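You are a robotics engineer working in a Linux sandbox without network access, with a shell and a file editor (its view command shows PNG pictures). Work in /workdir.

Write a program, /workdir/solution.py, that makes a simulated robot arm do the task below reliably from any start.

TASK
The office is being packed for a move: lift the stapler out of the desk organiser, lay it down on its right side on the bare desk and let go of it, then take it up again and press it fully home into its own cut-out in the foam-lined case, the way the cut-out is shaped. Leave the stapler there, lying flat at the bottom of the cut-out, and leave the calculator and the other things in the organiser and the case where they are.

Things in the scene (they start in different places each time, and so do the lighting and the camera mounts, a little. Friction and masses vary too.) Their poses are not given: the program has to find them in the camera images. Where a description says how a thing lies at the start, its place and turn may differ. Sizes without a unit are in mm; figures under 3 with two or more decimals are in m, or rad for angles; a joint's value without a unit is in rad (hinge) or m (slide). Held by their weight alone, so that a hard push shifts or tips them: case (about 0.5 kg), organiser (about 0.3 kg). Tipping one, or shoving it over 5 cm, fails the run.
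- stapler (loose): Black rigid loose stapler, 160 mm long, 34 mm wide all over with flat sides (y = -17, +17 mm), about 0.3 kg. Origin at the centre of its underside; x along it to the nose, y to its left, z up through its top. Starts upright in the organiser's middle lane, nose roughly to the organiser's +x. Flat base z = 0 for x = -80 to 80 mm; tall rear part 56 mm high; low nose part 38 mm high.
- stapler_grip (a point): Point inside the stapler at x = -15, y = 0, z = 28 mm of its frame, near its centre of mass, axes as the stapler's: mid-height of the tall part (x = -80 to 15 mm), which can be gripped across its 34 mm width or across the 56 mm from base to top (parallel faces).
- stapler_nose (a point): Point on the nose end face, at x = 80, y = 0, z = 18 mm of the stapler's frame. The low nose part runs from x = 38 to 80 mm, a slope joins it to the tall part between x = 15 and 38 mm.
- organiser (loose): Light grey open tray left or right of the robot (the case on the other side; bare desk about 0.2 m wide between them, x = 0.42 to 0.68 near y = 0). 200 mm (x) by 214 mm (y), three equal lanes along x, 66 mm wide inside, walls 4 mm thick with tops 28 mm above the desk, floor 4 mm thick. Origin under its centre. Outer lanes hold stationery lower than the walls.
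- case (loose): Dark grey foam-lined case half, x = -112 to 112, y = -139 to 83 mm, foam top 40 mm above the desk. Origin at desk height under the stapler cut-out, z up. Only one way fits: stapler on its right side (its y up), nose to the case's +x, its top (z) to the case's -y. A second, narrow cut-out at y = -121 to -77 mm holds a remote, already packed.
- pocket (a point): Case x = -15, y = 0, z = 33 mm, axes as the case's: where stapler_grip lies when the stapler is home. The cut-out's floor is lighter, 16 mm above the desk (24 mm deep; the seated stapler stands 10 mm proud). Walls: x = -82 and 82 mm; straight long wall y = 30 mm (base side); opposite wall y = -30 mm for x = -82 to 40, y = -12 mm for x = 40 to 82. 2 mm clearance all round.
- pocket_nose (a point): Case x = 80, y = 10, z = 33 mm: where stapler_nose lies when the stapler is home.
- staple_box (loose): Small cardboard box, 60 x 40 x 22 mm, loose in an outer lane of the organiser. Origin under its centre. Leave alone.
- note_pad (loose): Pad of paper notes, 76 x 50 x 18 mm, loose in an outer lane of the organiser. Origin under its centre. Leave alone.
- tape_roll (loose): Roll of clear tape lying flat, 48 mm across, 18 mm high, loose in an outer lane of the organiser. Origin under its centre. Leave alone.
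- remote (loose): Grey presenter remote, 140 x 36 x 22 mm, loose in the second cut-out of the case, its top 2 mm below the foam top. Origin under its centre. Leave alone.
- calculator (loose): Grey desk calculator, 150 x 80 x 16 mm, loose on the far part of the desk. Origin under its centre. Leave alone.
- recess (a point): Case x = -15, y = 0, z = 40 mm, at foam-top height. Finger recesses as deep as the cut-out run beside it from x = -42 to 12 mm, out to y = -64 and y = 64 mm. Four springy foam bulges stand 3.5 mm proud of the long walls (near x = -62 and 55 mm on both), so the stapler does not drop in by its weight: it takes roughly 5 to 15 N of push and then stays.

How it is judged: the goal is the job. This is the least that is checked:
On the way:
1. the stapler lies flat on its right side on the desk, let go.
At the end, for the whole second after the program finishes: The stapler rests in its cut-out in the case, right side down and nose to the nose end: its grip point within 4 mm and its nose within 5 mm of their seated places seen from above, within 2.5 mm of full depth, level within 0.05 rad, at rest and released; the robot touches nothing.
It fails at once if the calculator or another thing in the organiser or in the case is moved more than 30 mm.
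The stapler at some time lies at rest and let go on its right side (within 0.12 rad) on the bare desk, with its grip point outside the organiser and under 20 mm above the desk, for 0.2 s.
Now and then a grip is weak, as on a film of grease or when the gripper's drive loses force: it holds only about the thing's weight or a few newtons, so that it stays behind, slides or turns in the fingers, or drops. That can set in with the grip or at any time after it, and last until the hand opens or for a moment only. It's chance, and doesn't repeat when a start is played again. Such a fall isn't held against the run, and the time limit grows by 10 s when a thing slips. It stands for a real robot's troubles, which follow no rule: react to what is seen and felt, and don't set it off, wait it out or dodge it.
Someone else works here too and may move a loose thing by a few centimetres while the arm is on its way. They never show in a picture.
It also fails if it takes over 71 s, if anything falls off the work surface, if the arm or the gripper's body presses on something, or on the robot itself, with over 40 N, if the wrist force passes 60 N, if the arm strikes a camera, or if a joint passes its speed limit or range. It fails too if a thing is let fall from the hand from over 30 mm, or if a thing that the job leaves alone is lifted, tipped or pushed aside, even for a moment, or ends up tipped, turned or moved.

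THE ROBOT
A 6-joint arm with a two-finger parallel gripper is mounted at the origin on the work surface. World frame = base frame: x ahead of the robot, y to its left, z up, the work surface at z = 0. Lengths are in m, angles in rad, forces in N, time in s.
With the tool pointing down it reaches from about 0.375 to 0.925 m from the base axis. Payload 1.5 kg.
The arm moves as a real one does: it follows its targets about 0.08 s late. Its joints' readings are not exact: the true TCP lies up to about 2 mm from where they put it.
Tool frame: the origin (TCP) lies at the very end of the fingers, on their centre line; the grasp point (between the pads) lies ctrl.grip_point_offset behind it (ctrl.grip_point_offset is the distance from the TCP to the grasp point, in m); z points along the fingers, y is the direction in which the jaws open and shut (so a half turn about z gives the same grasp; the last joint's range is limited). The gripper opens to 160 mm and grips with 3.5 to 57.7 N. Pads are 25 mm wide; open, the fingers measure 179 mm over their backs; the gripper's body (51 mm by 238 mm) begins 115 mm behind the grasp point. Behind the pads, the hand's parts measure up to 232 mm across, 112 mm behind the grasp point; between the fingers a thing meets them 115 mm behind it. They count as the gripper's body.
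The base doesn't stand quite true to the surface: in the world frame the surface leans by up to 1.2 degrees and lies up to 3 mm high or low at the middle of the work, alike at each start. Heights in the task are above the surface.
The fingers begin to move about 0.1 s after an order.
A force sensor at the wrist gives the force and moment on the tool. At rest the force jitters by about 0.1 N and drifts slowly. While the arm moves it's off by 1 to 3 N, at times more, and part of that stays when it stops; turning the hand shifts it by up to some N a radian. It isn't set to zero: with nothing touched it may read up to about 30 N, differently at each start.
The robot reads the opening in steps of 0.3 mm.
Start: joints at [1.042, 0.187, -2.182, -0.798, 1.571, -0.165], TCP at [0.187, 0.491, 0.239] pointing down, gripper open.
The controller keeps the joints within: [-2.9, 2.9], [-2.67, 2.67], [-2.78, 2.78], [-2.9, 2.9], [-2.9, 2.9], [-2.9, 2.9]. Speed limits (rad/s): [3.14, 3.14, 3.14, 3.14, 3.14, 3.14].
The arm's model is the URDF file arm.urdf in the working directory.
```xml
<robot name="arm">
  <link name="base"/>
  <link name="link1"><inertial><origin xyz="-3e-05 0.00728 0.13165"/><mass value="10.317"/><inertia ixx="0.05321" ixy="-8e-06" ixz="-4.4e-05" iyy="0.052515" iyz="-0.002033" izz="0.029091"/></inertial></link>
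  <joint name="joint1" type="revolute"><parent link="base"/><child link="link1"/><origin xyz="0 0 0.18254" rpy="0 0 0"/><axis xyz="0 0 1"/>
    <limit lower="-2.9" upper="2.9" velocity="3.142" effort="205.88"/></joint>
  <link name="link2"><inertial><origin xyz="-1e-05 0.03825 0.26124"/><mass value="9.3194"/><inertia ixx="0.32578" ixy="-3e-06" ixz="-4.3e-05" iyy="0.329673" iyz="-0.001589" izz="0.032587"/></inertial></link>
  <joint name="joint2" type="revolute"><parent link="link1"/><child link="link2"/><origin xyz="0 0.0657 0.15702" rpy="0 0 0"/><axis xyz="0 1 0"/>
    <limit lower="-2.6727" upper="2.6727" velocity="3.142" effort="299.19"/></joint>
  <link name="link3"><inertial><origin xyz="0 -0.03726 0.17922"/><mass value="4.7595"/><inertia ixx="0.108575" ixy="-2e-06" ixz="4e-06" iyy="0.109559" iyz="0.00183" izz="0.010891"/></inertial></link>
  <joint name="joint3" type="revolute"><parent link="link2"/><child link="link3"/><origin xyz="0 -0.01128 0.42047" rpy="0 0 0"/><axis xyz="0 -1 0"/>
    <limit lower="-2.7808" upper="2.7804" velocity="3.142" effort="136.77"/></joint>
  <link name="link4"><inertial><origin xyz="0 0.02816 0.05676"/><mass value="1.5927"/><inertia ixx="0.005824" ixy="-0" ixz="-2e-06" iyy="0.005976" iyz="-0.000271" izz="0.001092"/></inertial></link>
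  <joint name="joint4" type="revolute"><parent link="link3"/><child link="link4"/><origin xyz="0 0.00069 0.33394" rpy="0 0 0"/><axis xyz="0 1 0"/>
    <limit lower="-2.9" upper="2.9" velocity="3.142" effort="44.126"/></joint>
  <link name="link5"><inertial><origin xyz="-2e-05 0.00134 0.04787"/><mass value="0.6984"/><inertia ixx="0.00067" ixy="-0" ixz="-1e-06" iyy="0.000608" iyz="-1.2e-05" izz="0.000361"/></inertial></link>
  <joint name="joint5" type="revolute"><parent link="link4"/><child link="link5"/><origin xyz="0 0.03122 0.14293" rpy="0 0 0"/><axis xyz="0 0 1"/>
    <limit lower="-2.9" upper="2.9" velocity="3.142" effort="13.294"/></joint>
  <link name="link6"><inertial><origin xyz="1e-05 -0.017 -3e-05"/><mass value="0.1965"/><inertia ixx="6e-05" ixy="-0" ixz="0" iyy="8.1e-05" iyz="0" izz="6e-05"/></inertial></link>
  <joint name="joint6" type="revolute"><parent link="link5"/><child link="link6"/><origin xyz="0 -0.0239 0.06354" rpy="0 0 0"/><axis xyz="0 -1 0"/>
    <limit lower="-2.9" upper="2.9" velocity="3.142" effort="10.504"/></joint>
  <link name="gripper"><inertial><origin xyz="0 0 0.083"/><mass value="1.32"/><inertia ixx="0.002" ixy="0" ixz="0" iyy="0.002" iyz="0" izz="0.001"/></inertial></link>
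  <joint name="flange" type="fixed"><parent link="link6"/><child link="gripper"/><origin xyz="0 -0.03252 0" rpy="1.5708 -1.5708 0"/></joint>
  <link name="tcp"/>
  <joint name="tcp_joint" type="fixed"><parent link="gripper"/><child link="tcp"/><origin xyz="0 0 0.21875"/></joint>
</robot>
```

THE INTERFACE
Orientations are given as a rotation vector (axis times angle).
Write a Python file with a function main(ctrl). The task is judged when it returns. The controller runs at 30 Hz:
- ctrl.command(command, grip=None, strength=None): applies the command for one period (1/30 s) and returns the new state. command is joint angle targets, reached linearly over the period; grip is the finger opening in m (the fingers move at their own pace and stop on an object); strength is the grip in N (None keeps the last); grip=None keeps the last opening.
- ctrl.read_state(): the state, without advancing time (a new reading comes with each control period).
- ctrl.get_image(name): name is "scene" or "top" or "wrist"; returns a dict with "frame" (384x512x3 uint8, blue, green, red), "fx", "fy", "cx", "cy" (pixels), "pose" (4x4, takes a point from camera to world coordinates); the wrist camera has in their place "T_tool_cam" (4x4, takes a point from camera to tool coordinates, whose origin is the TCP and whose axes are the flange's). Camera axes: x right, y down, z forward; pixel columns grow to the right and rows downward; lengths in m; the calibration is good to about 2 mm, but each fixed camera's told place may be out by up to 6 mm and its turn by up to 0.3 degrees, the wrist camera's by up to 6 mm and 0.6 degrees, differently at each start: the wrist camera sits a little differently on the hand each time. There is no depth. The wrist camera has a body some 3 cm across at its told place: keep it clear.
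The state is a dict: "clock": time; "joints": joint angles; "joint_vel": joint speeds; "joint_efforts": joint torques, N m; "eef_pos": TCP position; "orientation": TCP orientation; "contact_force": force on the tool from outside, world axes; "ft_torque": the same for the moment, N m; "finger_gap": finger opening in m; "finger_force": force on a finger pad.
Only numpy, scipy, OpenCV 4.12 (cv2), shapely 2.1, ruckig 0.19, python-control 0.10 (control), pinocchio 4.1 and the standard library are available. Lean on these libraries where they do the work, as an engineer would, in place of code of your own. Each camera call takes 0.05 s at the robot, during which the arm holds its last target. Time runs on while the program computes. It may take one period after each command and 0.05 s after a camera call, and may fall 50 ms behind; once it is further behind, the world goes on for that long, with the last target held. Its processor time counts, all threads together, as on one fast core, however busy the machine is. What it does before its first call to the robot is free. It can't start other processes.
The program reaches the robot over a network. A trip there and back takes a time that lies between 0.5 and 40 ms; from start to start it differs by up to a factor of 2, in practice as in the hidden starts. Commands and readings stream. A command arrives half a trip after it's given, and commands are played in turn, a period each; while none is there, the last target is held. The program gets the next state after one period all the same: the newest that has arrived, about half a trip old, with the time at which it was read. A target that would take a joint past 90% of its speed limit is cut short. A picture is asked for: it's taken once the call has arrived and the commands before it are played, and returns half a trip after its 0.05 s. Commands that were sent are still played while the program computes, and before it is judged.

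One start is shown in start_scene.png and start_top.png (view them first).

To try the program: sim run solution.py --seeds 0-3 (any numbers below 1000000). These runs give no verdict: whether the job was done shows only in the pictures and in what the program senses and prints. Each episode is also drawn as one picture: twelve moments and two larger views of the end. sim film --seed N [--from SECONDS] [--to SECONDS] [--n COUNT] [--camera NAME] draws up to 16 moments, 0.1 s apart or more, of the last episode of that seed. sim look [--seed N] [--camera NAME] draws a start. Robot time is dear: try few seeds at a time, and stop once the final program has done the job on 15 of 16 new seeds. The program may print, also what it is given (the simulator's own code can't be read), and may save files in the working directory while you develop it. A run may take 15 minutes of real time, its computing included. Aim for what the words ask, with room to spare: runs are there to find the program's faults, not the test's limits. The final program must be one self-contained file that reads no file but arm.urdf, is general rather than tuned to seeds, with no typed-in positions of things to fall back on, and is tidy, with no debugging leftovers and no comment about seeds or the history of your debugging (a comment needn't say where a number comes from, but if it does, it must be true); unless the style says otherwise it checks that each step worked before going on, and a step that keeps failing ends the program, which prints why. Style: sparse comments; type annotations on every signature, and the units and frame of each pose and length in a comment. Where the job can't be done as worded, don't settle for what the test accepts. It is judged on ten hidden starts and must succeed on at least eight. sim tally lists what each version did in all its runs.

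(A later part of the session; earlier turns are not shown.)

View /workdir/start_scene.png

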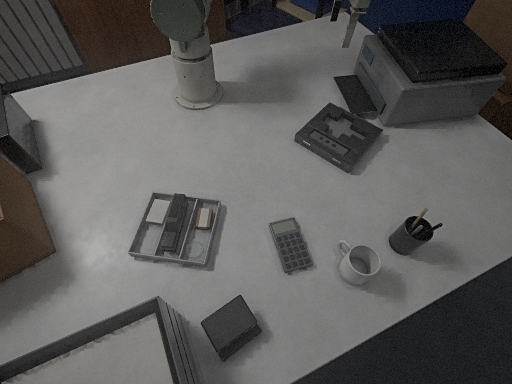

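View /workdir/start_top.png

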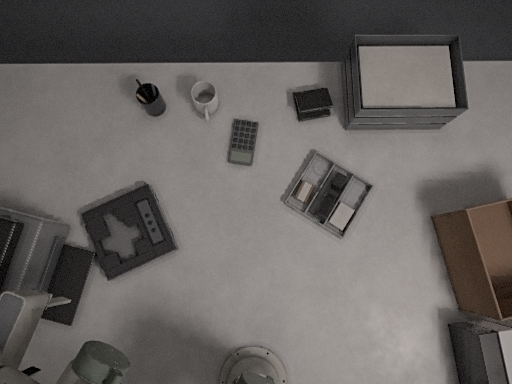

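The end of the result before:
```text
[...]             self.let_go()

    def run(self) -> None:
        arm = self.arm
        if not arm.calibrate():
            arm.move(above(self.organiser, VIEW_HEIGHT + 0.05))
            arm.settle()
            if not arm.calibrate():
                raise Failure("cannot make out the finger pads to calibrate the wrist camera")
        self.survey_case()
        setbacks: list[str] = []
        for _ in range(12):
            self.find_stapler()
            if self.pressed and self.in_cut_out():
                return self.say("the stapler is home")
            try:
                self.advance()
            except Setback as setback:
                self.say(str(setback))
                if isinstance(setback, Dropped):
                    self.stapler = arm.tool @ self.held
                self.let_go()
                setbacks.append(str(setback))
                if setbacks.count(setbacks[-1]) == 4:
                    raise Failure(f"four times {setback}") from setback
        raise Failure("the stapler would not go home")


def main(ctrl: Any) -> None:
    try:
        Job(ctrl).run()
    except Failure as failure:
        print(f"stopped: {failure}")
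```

```bash
cd /workdir && cat -n solution.py | sed -n 1,560p
```

```bash
cd /workdir && cat -n solution.py | sed -n 561,1200p
```

```bash
cd /workdir && sim tally; cat dev/ed.py; cat dev/run.py; cat dev/inj.py
```

```text
     1	"""Moves the stapler from the organiser, by way of the desk, into its cut-out in the case.
     2	
     3	Lengths are in m and angles in rad unless marked. A pose is a 4x4 matrix that takes points from
     4	the thing's own frame to the world frame, unless another frame is named.
     5	"""
     6	from __future__ import annotations
     7	
     8	from dataclasses import dataclass
     9	from itertools import product
    10	from typing import Any, Sequence
    11	
    12	import cv2
    13	import numpy as np
    14	import pinocchio as pin
    15	from ruckig import InputParameter, Ruckig, Trajectory
    16	from scipy.interpolate import CubicSpline
    17	from scipy.ndimage import map_coordinates
    18	from scipy.optimize import least_squares
    19	
    20	Array = np.ndarray
    21	MM = 1e-3
    22	DEG = np.pi / 180
    23	X, Y, Z = np.eye(3)
    24	
    25	
    26	class Failure(Exception):
    27	    """The job cannot go on."""
    28	
    29	
    30	class Setback(Exception):
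    31	    """A step did not work; the stapler has to be let go and found again."""
    32	
    33	
    34	class Dropped(Setback):
    35	    """The fingers have shut on nothing."""
    36	
    37	
    38	# Geometry
    39	
    40	def shift(x: float = 0.0, y: float = 0.0, z: float = 0.0) -> Array:
    41	    pose = np.eye(4)
    42	    pose[:3, 3] = x, y, z
    43	    return pose
    44	
    45	
    46	def turn(rotvec: Array) -> Array:
    47	    pose = np.eye(4)
    48	    pose[:3, :3] = pin.exp3(np.asarray(rotvec, float))
    49	    return pose
    50	
    51	
    52	def inv(pose: Array) -> Array:
    53	    return np.linalg.inv(pose)
    54	
    55	
    56	def apply(pose: Array, points: Array) -> Array:
    57	    return points @ pose[:3, :3].T + pose[:3, 3]
    58	
    59	
    60	def unit(vectors: Array) -> Array:
    61	    return vectors / (np.linalg.norm(vectors, axis=-1, keepdims=True) + 1e-12)
    62	
    63	
    64	def heading(pose: Array) -> float:
    65	    return float(np.arctan2(pose[1, 0], pose[0, 0]))
    66	
    67	
    68	def tilt(pose: Array) -> float:
    69	    return float(np.arccos(np.clip(pose[2, 2], -1, 1)))
    70	
    71	
    72	def levelled(pose: Array) -> Array:
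    73	    """The frame with the pose's origin and heading, and z straight up."""
    74	    return shift(*pose[:3, 3]) @ turn(Z * heading(pose))
    75	
    76	
    77	def polar(pose: Array) -> Array:
    78	    """Azimuth, radius and height about the robot's base, and heading relative to the azimuth."""
    79	    azimuth = np.arctan2(pose[1, 3], pose[0, 3])
    80	    return np.array([azimuth, np.hypot(*pose[:2, 3]), pose[2, 3], heading(turn(-Z * azimuth) @ pose)])
    81	
    82	
    83	def apart(one: Array, other: Array) -> float:
    84	    """Distance between two poses' origins, seen from above."""
    85	    return float(np.linalg.norm((one - other)[:2, 3]))
    86	
    87	
    88	def box(x0: float, x1: float, y0: float, y1: float) -> Array:
    89	    """Anticlockwise corners in m of a rectangle given in mm."""
    90	    return np.array([[x0, y0], [x1, y0], [x1, y1], [x0, y1]]) * MM
    91	
    92	
    93	def at_height(corners: Array, z: float) -> Array:
    94	    return np.column_stack([corners, np.full(len(corners), z)])
    95	
    96	
    97	def symmetric(span: float, step: float) -> Array:
    98	    count = round(span / step)
    99	    return np.arange(-count, count + 1) * step
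   100	
   101	
   102	def slack(*errors: float) -> Array:
   103	    """Three expected shifts given in mm and three turns given in degrees, in m and rad."""
   104	    return np.array(errors) * np.repeat([MM, DEG], 3)
   105	
   106	
   107	# Edge models. A row holds a point (m, the thing's frame), the edge's direction, the direction to
   108	# its lighter side, the normals of its two faces (the second is zero for a mark on a flat face),
   109	# and its radius of rounding (m).
   110	
   111	def edge(a: Array, b: Array, light: Array, face: Array, other: Array = np.zeros(3),
   112	         radius: float = 0.0, spacing: float = 4 * MM) -> Array:
   113	    steps = np.linspace(0, 1, max(int(np.linalg.norm(b - a) / spacing), 2) + 1)[1:-1]
   114	    rest = np.concatenate([unit(b - a), unit(light), face, other, [radius]])
   115	    return np.column_stack([a + steps[:, None] * (b - a), np.tile(rest, (len(steps), 1))])
   116	
   117	
   118	def prism(section: Array, depth: Array, radii: Sequence[float], spacing: float) -> Array:
   119	    """Outline of a dark prism; its section runs anticlockwise about the vector depth."""
   120	    axis, rows = unit(depth), []
   121	    ends = np.roll(section, -1, axis=0)
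   122	    sides = unit(np.cross(ends - section, axis))
   123	    for a, b, side, last, radius in zip(section, ends, sides, np.roll(sides, 1, axis=0), radii):
   124	        rows += [edge(a, b, side - axis, side, -axis, radius, spacing),
   125	                 edge(a + depth, b + depth, side + axis, side, axis, radius, spacing),
   126	                 edge(a, a + depth, side + last, side, last, radius, spacing)]
   127	    return np.vstack(rows)
   128	
   129	
   130	def patch(points: Array, face: Array, spacing: float) -> Array:
   131	    """Border of a flat area: dark if points run anticlockwise about face, otherwise light."""
   132	    return np.vstack([edge(a, b, np.cross(b - a, face), face, spacing=spacing)
   133	                      for a, b in zip(points, np.roll(points, -1, axis=0))])
   134	
   135	
   136	def pad_edges(gap: float) -> Array:
   137	    """The tip and rear edges of the two black finger pads, tool frame."""
   138	    rows = []
   139	    for side, behind_face in ((-1, (0.5, 1.0)), (1, (0.9, 1.2))):  # mm
   140	        tip, rear = (side * (gap / 2 + d * MM) * Y for d in behind_face)
   141	        half = 11.5 * MM * X
   142	        rows += [edge(tip - half, tip + half, -side * Y, -Z, spacing=MM),
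   143	                 edge(rear - half, rear - half - 61 * MM * Z, -X, -Z, spacing=2 * MM)]
   144	    return np.vstack(rows)
   145	
   146	
   147	def stapler_marks() -> Array:
   148	    """The steel magazine and hinge pin on each side and the inlay on top, stapler frame."""
   149	    rows = [patch(at_height(box(-70.2, -0.4, -12.5, 12.5), 56.1 * MM), Z, 1.5 * MM)]
   150	    angles = np.arange(16) * np.pi / 8
   151	    for side in (-1, 1):
   152	        corner = np.array([-34.5, 17 * side, 24.8]) * MM
   153	        ring = np.column_stack([np.cos(angles), 0 * angles, side * np.sin(angles)])
   154	        rows += [edge(corner, corner + 112 * MM * X, -Z, side * Y),
   155	                 edge(corner, corner - 7 * MM * Z, X, side * Y, spacing=MM),
   156	                 patch((np.array([-65.6, 17.2 * side, 30.2]) + 6 * ring) * MM, side * Y, 0.7 * MM)]
   157	    return np.vstack(rows)
   158	
   159	
   160	def magazine_rest() -> Array:
   161	    """The magazine's lower edge and nose, which show only on a dark ground; stapler frame."""
   162	    rows = []
   163	    for side in (-1, 1):
   164	        corner = np.array([79.6, 17 * side, 17]) * MM
   165	        rows += [edge(corner, corner - 112 * MM * X, Z, side * Y),
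   166	                 edge(corner, corner + 7 * MM * Z, -X, side * Y, spacing=MM)]
   167	    return np.vstack(rows)
   168	
   169	
   170	def stapler_outline() -> Array:
   171	    """The stapler's black body as it looks, with the jaws' mouth left out; stapler frame."""
   172	    profile = np.array([[-79.6, 0], [-79.6, 56], [12.8, 56], [35.9, 38], [79.7, 38], [79.7, 26],
   173	                        [79.7, 8], [79.7, 0]])  # mm: x, z
   174	    rows = prism(np.insert(profile, 1, -16.8, axis=1) * MM, 33.6 * MM * Y,
   175	                 np.array([3, 3, 0, 3, 3, 3, 3, 3]) * MM, 4 * MM)
   176	    nose = np.vstack([edge(np.array([79.7, 16.8 * s, a]) * MM, np.array([79.7, 16.8 * s, b]) * MM,
   177	                           X + s * Y, X, s * Y, 3 * MM, MM)
   178	                      for s in (-1, 1) for a, b in ((1, 8), (26, 36))])
   179	    mouth = (rows[:, 0] > 79 * MM) & (np.abs(rows[:, 5]) > 0.9)
   180	    return np.vstack([rows[~mouth], nose])
   181	
   182	
   183	MARKS = stapler_marks()
   184	STAPLER = np.vstack([stapler_outline(), MARKS])
   185	STAPLER_ON_FOAM = np.vstack([MARKS, magazine_rest()])
   186	STAPLER_CORNERS = np.array([(x, y, z) for y in (-17, 17) for x, z in (
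   187	    (-80, 0), (-80, 56), (15, 56), (80, 38), (80, 0))]) * MM
   188	STAPLER_CORE = np.array([(x, 0, 46 if x < 15 else 32) for x in range(-50, 71, 5)]) * MM  # black
   189	CASE_PLAN = box(-112, 112, -139, 83)
   190	CUT_OUT = np.array([[-82, -30], [-82, 30], [-42, 30], [-42, 64], [12, 64], [12, 30], [82, 30],
   191	                    [82, -12], [40, -12], [40, -30], [12, -30], [12, -64], [-42, -64],
   192	                    [-42, -30]]) * MM  # clockwise, case frame
   193	REMOTE = box(-70, 70, -117, -81)[::-1]
   194	CASE = prism(at_height(CASE_PLAN, 0.0), 35.3 * MM * Z, [0.0] * 4, 5 * MM)  # up to the shell's rim
   195	CASE_MARKED = np.vstack([CASE, patch(at_height(CUT_OUT, 28 * MM), Z, 5 * MM),
   196	                         patch(at_height(REMOTE, 38 * MM), Z, 5 * MM)])
   197	ORGANISER_PLAN = box(-100, 100, -107, 107)
   198	LANES = [box(-96, 96, y - 33, y + 33) for y in (-70, 0, 70)]
   199	ORGANISER = np.vstack([patch(at_height(lane, 28 * MM), Z, 8 * MM) for lane in LANES])
   200	CASE_SHADES = [(CASE_PLAN, 0), (CUT_OUT, 150), (REMOTE, 150)]
   201	ORGANISER_SHADES = [(ORGANISER_PLAN, 215), (LANES[1], 140), (box(-82, 82, -20, 20), 0)]
   202	
   203	CELL = 4 * MM  # of the desk map, whose columns run along world x and rows along world y
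   204	MAP_ORIGIN = np.array([0.1, -0.64])
   205	MAP_CELLS = MAP_ORIGIN + CELL * np.stack(np.meshgrid(np.arange(220), np.arange(320)), -1)
   206	
   207	
   208	# Vision
   209	
   210	@dataclass
   211	class Fit:
   212	    pose: Array
   213	    support: float  # share of the model's points in view that lie on an edge in the picture
   214	    contrast: float  # mean step of brightness at those points
   215	
   216	
   217	class View:
   218	    """A picture, with the camera's pose and the parts of it that are hidden."""
   219	
   220	    def __init__(self, shot: dict[str, Any], camera: Array) -> None:
   221	        gray = shot["frame"].mean(axis=2, dtype=np.float32)
   222	        self.log = np.log(gray + 15)
   223	        self.smooth = cv2.GaussianBlur(gray, (0, 0), 0.8)
   224	        self.focal = np.array([shot["fx"], shot["fy"]], np.float32)
   225	        self.centre = np.array([shot["cx"], shot["cy"]], np.float32)
   226	        self.camera = camera
   227	        self.from_world = inv(camera)
   228	        self.clear = np.zeros(gray.shape, np.uint8)
   229	        self.clear[4:-4, 4:-4] = 1
   230	
   231	    def pixels(self, points: Array) -> Array:
   232	        local = apply(self.from_world, points)
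   233	        return local[..., :2] / np.maximum(local[..., 2:], 0.01) * self.focal + self.centre
   234	
   235	    def index(self, pixels: Array) -> Array:
   236	        rows, columns = self.clear.shape
   237	        nearest = (pixels + 0.5).astype(np.int32)
   238	        return nearest[..., 1].clip(0, rows - 1) * columns + nearest[..., 0].clip(0, columns - 1)
   239	
   240	    def hide(self, points: Array) -> None:
   241	        hull = cv2.convexHull(self.pixels(points).round().astype(np.int32))
   242	        cv2.fillConvexPoly(self.clear, hull, 0)
   243	        cv2.polylines(self.clear, [hull], True, 0, 8)
   244	
   245	    def hide_hand(self, tool: Array, gap: float) -> None:
   246	        inner = gap / 2 / MM
   247	        for side in (-1, 1):
   248	            tip = at_height(box(-12, 12, side * inner, side * (inner + 9)), 0.0)
   249	            root = at_height(box(-14, 14, side * inner, side * (inner + 14)), -125 * MM)
   250	            self.hide(apply(tool, np.vstack([tip, root])))
   251	            self.hide(apply(tool, at_height(box(-24, 24, side * inner, side * 120), -123 * MM)))
   252	        self.hide(apply(tool, at_height(box(-20, 20, -120, 120), -126 * MM)))
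   253	
   254	    def outline(self, model: Array, pose: Array) -> tuple[Array, Array]:
   255	        """The edge points that show (world), and unit pixel directions to their lighter side."""
   256	        rays = unit(model[:, :3] - (inv(pose) @ self.camera)[:3, 3])
   257	        facing, behind = (rays * model[:, 9:12]).sum(1), (rays * model[:, 12:15]).sum(1)
   258	        keep = np.where(model[:, 12:15].any(1), facing * behind < 0, facing < -0.55)
   259	        points, along, light, one, other, radius = np.split(model[keep], [3, 6, 9, 12, 15], axis=1)
   260	        across = unit(np.cross(along, rays[keep]))
   261	        across *= np.sign((across * light).sum(1, keepdims=True))
   262	        inset = (one + other) / (1 + (one * other).sum(1, keepdims=True))
   263	        points = points + radius * (across - inset)
   264	        here, ahead, aside = (self.pixels(apply(pose, points + d * MM)) for d in (0, along, across))
   265	        normals = unit((ahead - here)[:, ::-1] * [1, -1])
   266	        normals *= np.sign((normals * (aside - here)).sum(1, keepdims=True))
   267	        return apply(pose, points), normals
   268	
   269	    def search(self, model: Array, pose: Array, frame: Array, spans: Sequence[float],
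   270	               angle: float, step: float) -> tuple[Array, float]:
   271	        """Best pose and its score on a grid: shifts along frame's x and y, turns about its z."""
   272	        distance = np.linalg.norm(frame[:3, 3] - self.camera[:3, 3])
   273	        blur = max(0.6 * step * self.focal[0] / distance, 1.0)
   274	        soft = cv2.GaussianBlur(self.log, (0, 0), blur)
   275	        du, dv = ((cv2.Sobel(soft, cv2.CV_32F, *d) * np.float32(2 * blur) * self.clear).ravel()
   276	                  for d in ((1, 0), (0, 1)))
   277	        grid = np.stack(np.meshgrid(*(symmetric(s, step) for s in spans)), -1).reshape(-1, 2)
   278	        moves = grid @ frame[:3, :2].T
   279	        local_moves = (moves @ self.camera[:3, :3]).astype(np.float32)[:, None]
   280	        stride = int(np.ceil(step / (2.5 * MM) - 1e-6))
   281	        best = (pose, -np.inf)
   282	        for a in symmetric(angle, step / 0.07):
   283	            turned = frame @ turn(Z * a) @ inv(frame) @ pose
   284	            points, normals = self.outline(model, turned)
   285	            local = apply(self.from_world, points[::stride]).astype(np.float32) + local_moves
   286	            normals = normals[::stride].astype(np.float32)
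   287	            at = self.index(local[..., :2] / local[..., 2:] * self.focal + self.centre)
   288	            responses = np.tanh(du[at] * normals[:, 0] + dv[at] * normals[:, 1])
   289	            scores = responses.sum(1) / max(len(normals), 1)
   290	            if scores.max() > best[1]:
   291	                best = (shift(*moves[scores.argmax()]) @ turned, float(scores.max()))
   292	        return best
   293	
   294	    def score(self, model: Array, pose: Array) -> float:
   295	        return self.search(model, pose, pose, (0.0, 0.0), 0.0, MM)[1]
   296	
   297	    def snap(self, pixels: Array, normals: Array, reach: float) -> tuple[Array, Array]:
   298	        """Offsets (pixels) along the normals to the steepest rise, and its height (0 if none)."""
   299	        offsets = np.arange(-reach - 1, reach + 1.1, 0.5)
   300	        taps = (pixels[:, None, None] + offsets[:, None, None] * normals[:, None, None]
   301	                + np.array([[-2.0], [0.0], [2.0]]) * (normals[:, ::-1] * [1, -1])[:, None, None])
   302	        profile = map_coordinates(self.smooth, [taps[..., 1], taps[..., 0]], order=1).mean(2)
   303	        rise = profile[:, 2:] ** 1.5 - profile[:, :-2] ** 1.5  # the power offsets the gamma's bias
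   304	        peak = rise[:, 1:-1].argmax(1) + 1
   305	        rows = np.arange(len(peak))
   306	        a, b, c = (rise[rows, peak + k] for k in (-1, 0, 1))
   307	        steps = (profile[rows, peak + 2] - profile[rows, peak]) * ((b >= a) & (b >= c))
   308	        return offsets[peak + 1] + 0.25 * (a - c) / np.minimum(a - 2 * b + c, -1e-6), steps
   309	
   310	    def refine(self, model: Array, pose: Array, frame: Array, errors: Array,
   311	               reaches: Sequence[float] = (5, 3, 2)) -> Fit:
   312	        """Fits the edges; errors are those expected of pose along and about frame's axes."""
   313	        into_frame = inv(frame)
   314	
   315	        def motion(x: Array) -> Array:
   316	            return frame @ shift(*x[:3] * errors[:3]) @ turn(x[3:] * errors[3:]) @ into_frame
   317	
   318	        def misses(x: Array) -> Array:
   319	            return ((self.pixels(apply(motion(x), base)) - targets) * normals).sum(1)
   320	
   321	        def residuals(x: Array) -> Array:
   322	            scaled = misses(x) * 4 / reach
   323	            return np.append(np.sign(scaled) * np.sqrt(np.log1p(scaled ** 2) * 40 / len(base)), x)
   324	
   325	        x = np.zeros(6)
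   326	        for reach in reaches:
   327	            points, normals = self.outline(model, motion(x) @ pose)
   328	            pixels = self.pixels(points)
   329	            seen = self.clear.ravel()[self.index(pixels)] > 0
   330	            offsets, steps = self.snap(pixels, normals, reach)
   331	            use = seen & (steps > 1.5)
   332	            if use.sum() < 15:
   333	                return Fit(pose, 0.0, 0.0)
   334	            base, normals = apply(inv(motion(x)), points[use]), normals[use]
   335	            targets = pixels[use] + offsets[use, None] * normals
   336	            x = least_squares(residuals, x, ftol=1e-4, max_nfev=12).x
   337	        hits = np.abs(misses(x)) < 1
   338	        return Fit(motion(x) @ pose, hits.sum() / seen.sum(), steps[use][hits].sum() / seen.sum())
   339	
   340	    def brightness(self, points: Array) -> Array:
   341	        """At those of the world points that show, as a share of the desk's brightness."""
   342	        at = self.index(self.pixels(points))
   343	        shades = self.smooth.ravel()[at][self.clear.ravel()[at] > 0]
   344	        return shades / np.percentile(self.smooth[::8, ::8], 85)
   345	
   346	    def plan_view(self, height: float) -> Array:
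   347	        """Log brightness on the desk map's cells at the given world height."""
   348	        pixels = self.pixels(at_height(MAP_CELLS.reshape(-1, 2), height))
   349	        pixels = pixels.reshape(MAP_CELLS.shape).astype(np.float32)
   350	        return cv2.remap(self.log, pixels, None, cv2.INTER_LINEAR, borderMode=cv2.BORDER_REPLICATE)
   351	
   352	
   353	def paint(canvas: Array, cells: Array, shade: int) -> None:
   354	    cv2.fillPoly(canvas, [(cells * 16).round().astype(np.int32)], shade, cv2.LINE_AA, 4)
   355	
   356	
   357	def find_from_above(view: View, name: str, shades: Sequence[tuple[Array, int]], model: Array,
   358	                    allowed: Array) -> Array:
   359	    """Pose of a thing on the desk: matched by its shaded areas, then chosen by its edges."""
   360	    half = int(max(np.linalg.norm(corners, axis=1).max() for corners, _ in shades) / CELL)
   361	    plan = cv2.copyMakeBorder(view.plan_view(35 * MM), *[half] * 4, cv2.BORDER_REPLICATE)
   362	    matches = []
   363	    for yaw in np.arange(-180, 180, 5) * DEG:
   364	        template = np.full((2 * half + 1,) * 2, 255, np.uint8)
   365	        for corners, shade in shades:
   366	            paint(template, corners @ turn(Z * yaw)[:2, :2].T / CELL + half, shade)
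   367	        scores = cv2.matchTemplate(plan, template.astype(np.float32), cv2.TM_CCOEFF_NORMED)
   368	        mask = allowed.astype(np.uint8)
   369	        for _ in range(2):
   370	            _, score, _, (column, row) = cv2.minMaxLoc(scores, mask)
   371	            matches.append((score, shift(*MAP_CELLS[row, column]) @ turn(Z * yaw)))
   372	            cv2.circle(mask, (column, row), 20, 0, -1)
   373	    matches.sort(key=lambda match: -match[0])
   374	    pose, score = best_of([view.search(model, p, p, (10 * MM, 10 * MM), 3 * DEG, 2.5 * MM)
   375	                           for _, p in matches[:40]])
   376	    if score < 0.25:
   377	        raise Failure(f"cannot see the {name}")
   378	    return pose
   379	
   380	
   381	def best_of(results: Sequence[tuple]) -> tuple:
   382	    return max(results, key=lambda result: result[-1])
   383	
   384	
   385	# The arm
   386	
   387	PERIOD = 1 / 30  # s
   388	FULL_OPENING = 0.16
   389	GRIP_FORCE = 55.0  # N
   390	JOINT_RANGE = np.array([2.87, 2.64, 2.75, 2.87, 2.87, 2.87])
   391	SENSOR_TO_TCP = 0.21875 * Z  # tool frame
   392	
   393	
   394	class Arm:
   395	    """Motion, touch and wrist pictures. Goals are poses of the tool."""
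   396	
   397	    def __init__(self, ctrl: Any) -> None:
   398	        self.model = pin.buildModelFromUrdf("arm.urdf")
   399	        self.data = self.model.createData()
   400	        self.frame = self.model.getFrameId("tcp")
   401	        self.ctrl = ctrl
   402	        self.state = ctrl.read_state()
   403	        self.joints = np.array(self.state["joints"])  # the last target
   404	        self.opening = FULL_OPENING
   405	        self.mount = np.eye(4)  # wrist camera, tool frame
   406	        self.held_width = 0.0  # zero while nothing is held
   407	
   408	    def forward(self, joints: Array) -> Array:
   409	        pin.framesForwardKinematics(self.model, self.data, np.asarray(joints, float))
   410	        return self.data.oMf[self.frame].homogeneous.copy()
   411	
   412	    def inverse(self, goal: Array, joints: Array) -> Array:
   413	        for _ in range(20):
   414	            error = pin.log6(pin.SE3(inv(self.forward(joints)) @ goal)).vector
   415	            if np.abs(error).max() < 1e-6 and (np.abs(joints) < JOINT_RANGE).all():
   416	                return joints
   417	            jacobian = pin.computeFrameJacobian(self.model, self.data, joints, self.frame)
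   418	            joints = joints + np.linalg.lstsq(jacobian, error, rcond=1e-4)[0]
   419	        raise Failure(f"cannot reach {goal[:3, 3].round(3)}")
   420	
   421	    @property
   422	    def tool(self) -> Array:
   423	        return self.forward(self.state["joints"])
   424	
   425	    @property
   426	    def target(self) -> Array:
   427	        return self.forward(self.joints)
   428	
   429	    @property
   430	    def gap(self) -> float:
   431	        return self.state["finger_gap"]
   432	
   433	    @property
   434	    def wrench(self) -> Array:
   435	        """Force (N) and moment (N m) at the wrist, world axes."""
   436	        return np.concatenate([self.state["contact_force"], self.state["ft_torque"]])
   437	
   438	    def step(self, joints: Array) -> None:
   439	        self.joints = joints
   440	        self.state = self.ctrl.command(joints, grip=self.opening, strength=GRIP_FORCE)
   441	        if self.gap < self.held_width - 4 * MM:
   442	            self.held_width = 0.0
   443	            raise Dropped("the stapler slipped out of the fingers")
   444	
   445	    def rest(self, periods: int) -> Array:
   446	        """Holds still; returns the mean wrench."""
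   447	        readings = []
   448	        for _ in range(periods):
   449	            self.step(self.joints)
   450	            readings.append(self.wrench)
   451	        return np.mean(readings, axis=0)
   452	
   453	    def settle(self, tolerance: float = 2 * MM) -> None:
   454	        calm = 0
   455	        for _ in range(30):
   456	            before = self.tool[:3, 3]
   457	            self.step(self.joints)
   458	            now = self.tool[:3, 3]
   459	            still = np.linalg.norm(now - before) < 0.25 * MM
   460	            calm = calm + 1 if still and np.linalg.norm(now - self.target[:3, 3]) < tolerance else 0
   461	            if calm == 2:
   462	                return
   463	
   464	    def path_to(self, goal: Array) -> CubicSpline:
   465	        """Joint angles over 0..1 along a path that is straight in polar coordinates."""
   466	        poses = (self.target, goal)
   467	        ends = [polar(pose) for pose in poses]
   468	        leans = [(turn(-Z * heading(p)) @ p)[:3, :3] for p in poses]
   469	        spin = pin.log3(leans[0].T @ leans[1])
   470	        stations, knots = np.linspace(0, 1, 16), [self.joints]
   471	        for s in stations[1:]:
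   472	            azimuth, radius, z, yaw = ends[0] + s * (ends[1] - ends[0])
   473	            pose = turn(Z * azimuth) @ shift(radius, 0, z) @ turn(Z * yaw)
   474	            pose[:3, :3] = pose[:3, :3] @ leans[0] @ pin.exp3(s * spin)
   475	            knots.append(self.inverse(pose, knots[-1]))
   476	        return CubicSpline(stations, knots)
   477	
   478	    def move(self, goal: Array, speed: float = 0.45, guard: float = np.inf) -> bool:
   479	        """Moves at up to speed (m/s); False if stopped by a change of force over guard (N)."""
   480	        path = self.path_to(goal)
   481	        length = np.linalg.norm(goal[:3, 3] - self.target[:3, 3]) + 1e-4
   482	        sweep = np.abs(path(path.x, 1)).max() + 1e-4
   483	        limits = InputParameter(1)
   484	        limits.target_position = [1.0]
   485	        limits.max_velocity = [min(speed / length, 1.6 / sweep)]
   486	        limits.max_acceleration = [min(1.0 / length, 4.0 / sweep)]
   487	        limits.max_jerk = [limits.max_acceleration[0] * 6]
   488	        timing = Trajectory(1)
   489	        Ruckig(1).calculate(limits, timing)
   490	        bias, trail = self.wrench, [self.joints]
   491	        lag = 3 * PERIOD if np.isfinite(guard) else 0.0
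   492	        for t in np.arange(PERIOD, timing.duration + lag + PERIOD, PERIOD):
   493	            trail.append(path(timing.at_time(min(t, timing.duration))[0][0]))
   494	            self.step(trail[-1])
   495	            if np.linalg.norm((self.wrench - bias)[:3]) > guard:
   496	                self.step(trail[max(len(trail) - 6, 0)])
   497	                return False
   498	        return True
   499	
   500	    def rise_to(self, z: float) -> None:
   501	        if z > self.target[2, 3] + MM:
   502	            self.move(shift(z=z - self.target[2, 3]) @ self.target)
   503	
   504	    def push(self, down: Array, travel: float, force: float, speed: float, bias: Array) -> bool:
   505	        """Advances along down (world) at up to speed (m/s); True once it meets force (N)."""
   506	        start, done, steer = self.target, 0.0, np.zeros(3)
   507	        origin = self.tool[:3, 3]
   508	        while done < travel:
   509	            felt = (self.wrench - bias)[:3]
   510	            load = -float(felt @ down)
   511	            if load > force:
   512	                return True
   513	            done += speed * PERIOD * np.clip(1.3 - load / force, 0.3, 1.0)
   514	            # The arm gives way sideways under load: steer against the drift and with side forces.
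   515	            nudge = 0.1 * (origin - self.tool[:3, 3]) + 0.03 * MM * (felt - felt.clip(-1.5, 1.5))
   516	            steer = np.clip(steer + nudge - (nudge @ down) * down, -4 * MM, 4 * MM)
   517	            self.step(self.inverse(shift(*down * done + steer) @ start, self.joints))
   518	        return False
   519	
   520	    def pressure_point(self, wrench: Array) -> Array:
   521	        """Where a push along the fingers acts: x and y in the tool frame."""
   522	        force, moment = wrench.reshape(2, 3) @ self.tool[:3, :3]
   523	        moment = moment - np.cross(SENSOR_TO_TCP, force)
   524	        return np.array([-moment[1], moment[0]]) / force[2]
   525	
   526	    def fingers(self, opening: float) -> None:
   527	        """Opens or shuts the fingers and waits until they stop."""
   528	        self.opening, self.held_width = opening, 0.0
   529	        self.rest(5)
   530	        for _ in range(40):
   531	            before = self.gap
   532	            self.rest(2)
   533	            if abs(self.gap - before) < 0.5 * MM:
   534	                return
   535	
   536	    def calibrate(self) -> bool:
   537	        """Finds the wrist camera's mount from the open finger pads."""
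   538	        shot = self.ctrl.get_image("wrist")
   539	        told = np.array(shot["T_tool_cam"])
   540	        view, pads = View(shot, told), pad_edges(self.gap)
   541	        pose, _ = view.search(pads, np.eye(4), np.eye(4), (8 * MM, 8 * MM), 0.0, MM)
   542	        fit = view.refine(pads, pose, told, slack(6, 6, 6, 0.25, 0.25, 0.5), (6, 3, 2))
   543	        self.mount = inv(fit.pose) @ told
   544	        return fit.support > 0.88
   545	
   546	    def look(self) -> View:
   547	        self.settle()
   548	        shot = self.ctrl.get_image("wrist")
   549	        self.state = self.ctrl.read_state()
   550	        view = View(shot, self.tool @ self.mount)
   551	        view.hide_hand(self.tool, self.gap)
   552	        return view
   553	
   554	
   555	# The job
   556	
   557	DOWN = turn(X * np.pi)  # the tool pointing down, its x along the world's
   558	VIEW_HEIGHT = 0.16  # of the TCP above the desk, for a view of the whole case or organiser
   559	LIFT = 0.05  # of the stapler, to clear the organiser's walls
   560	WALL_TOP, FOAM_TOP = 28 * MM, 40 * MM  # above the desk
```

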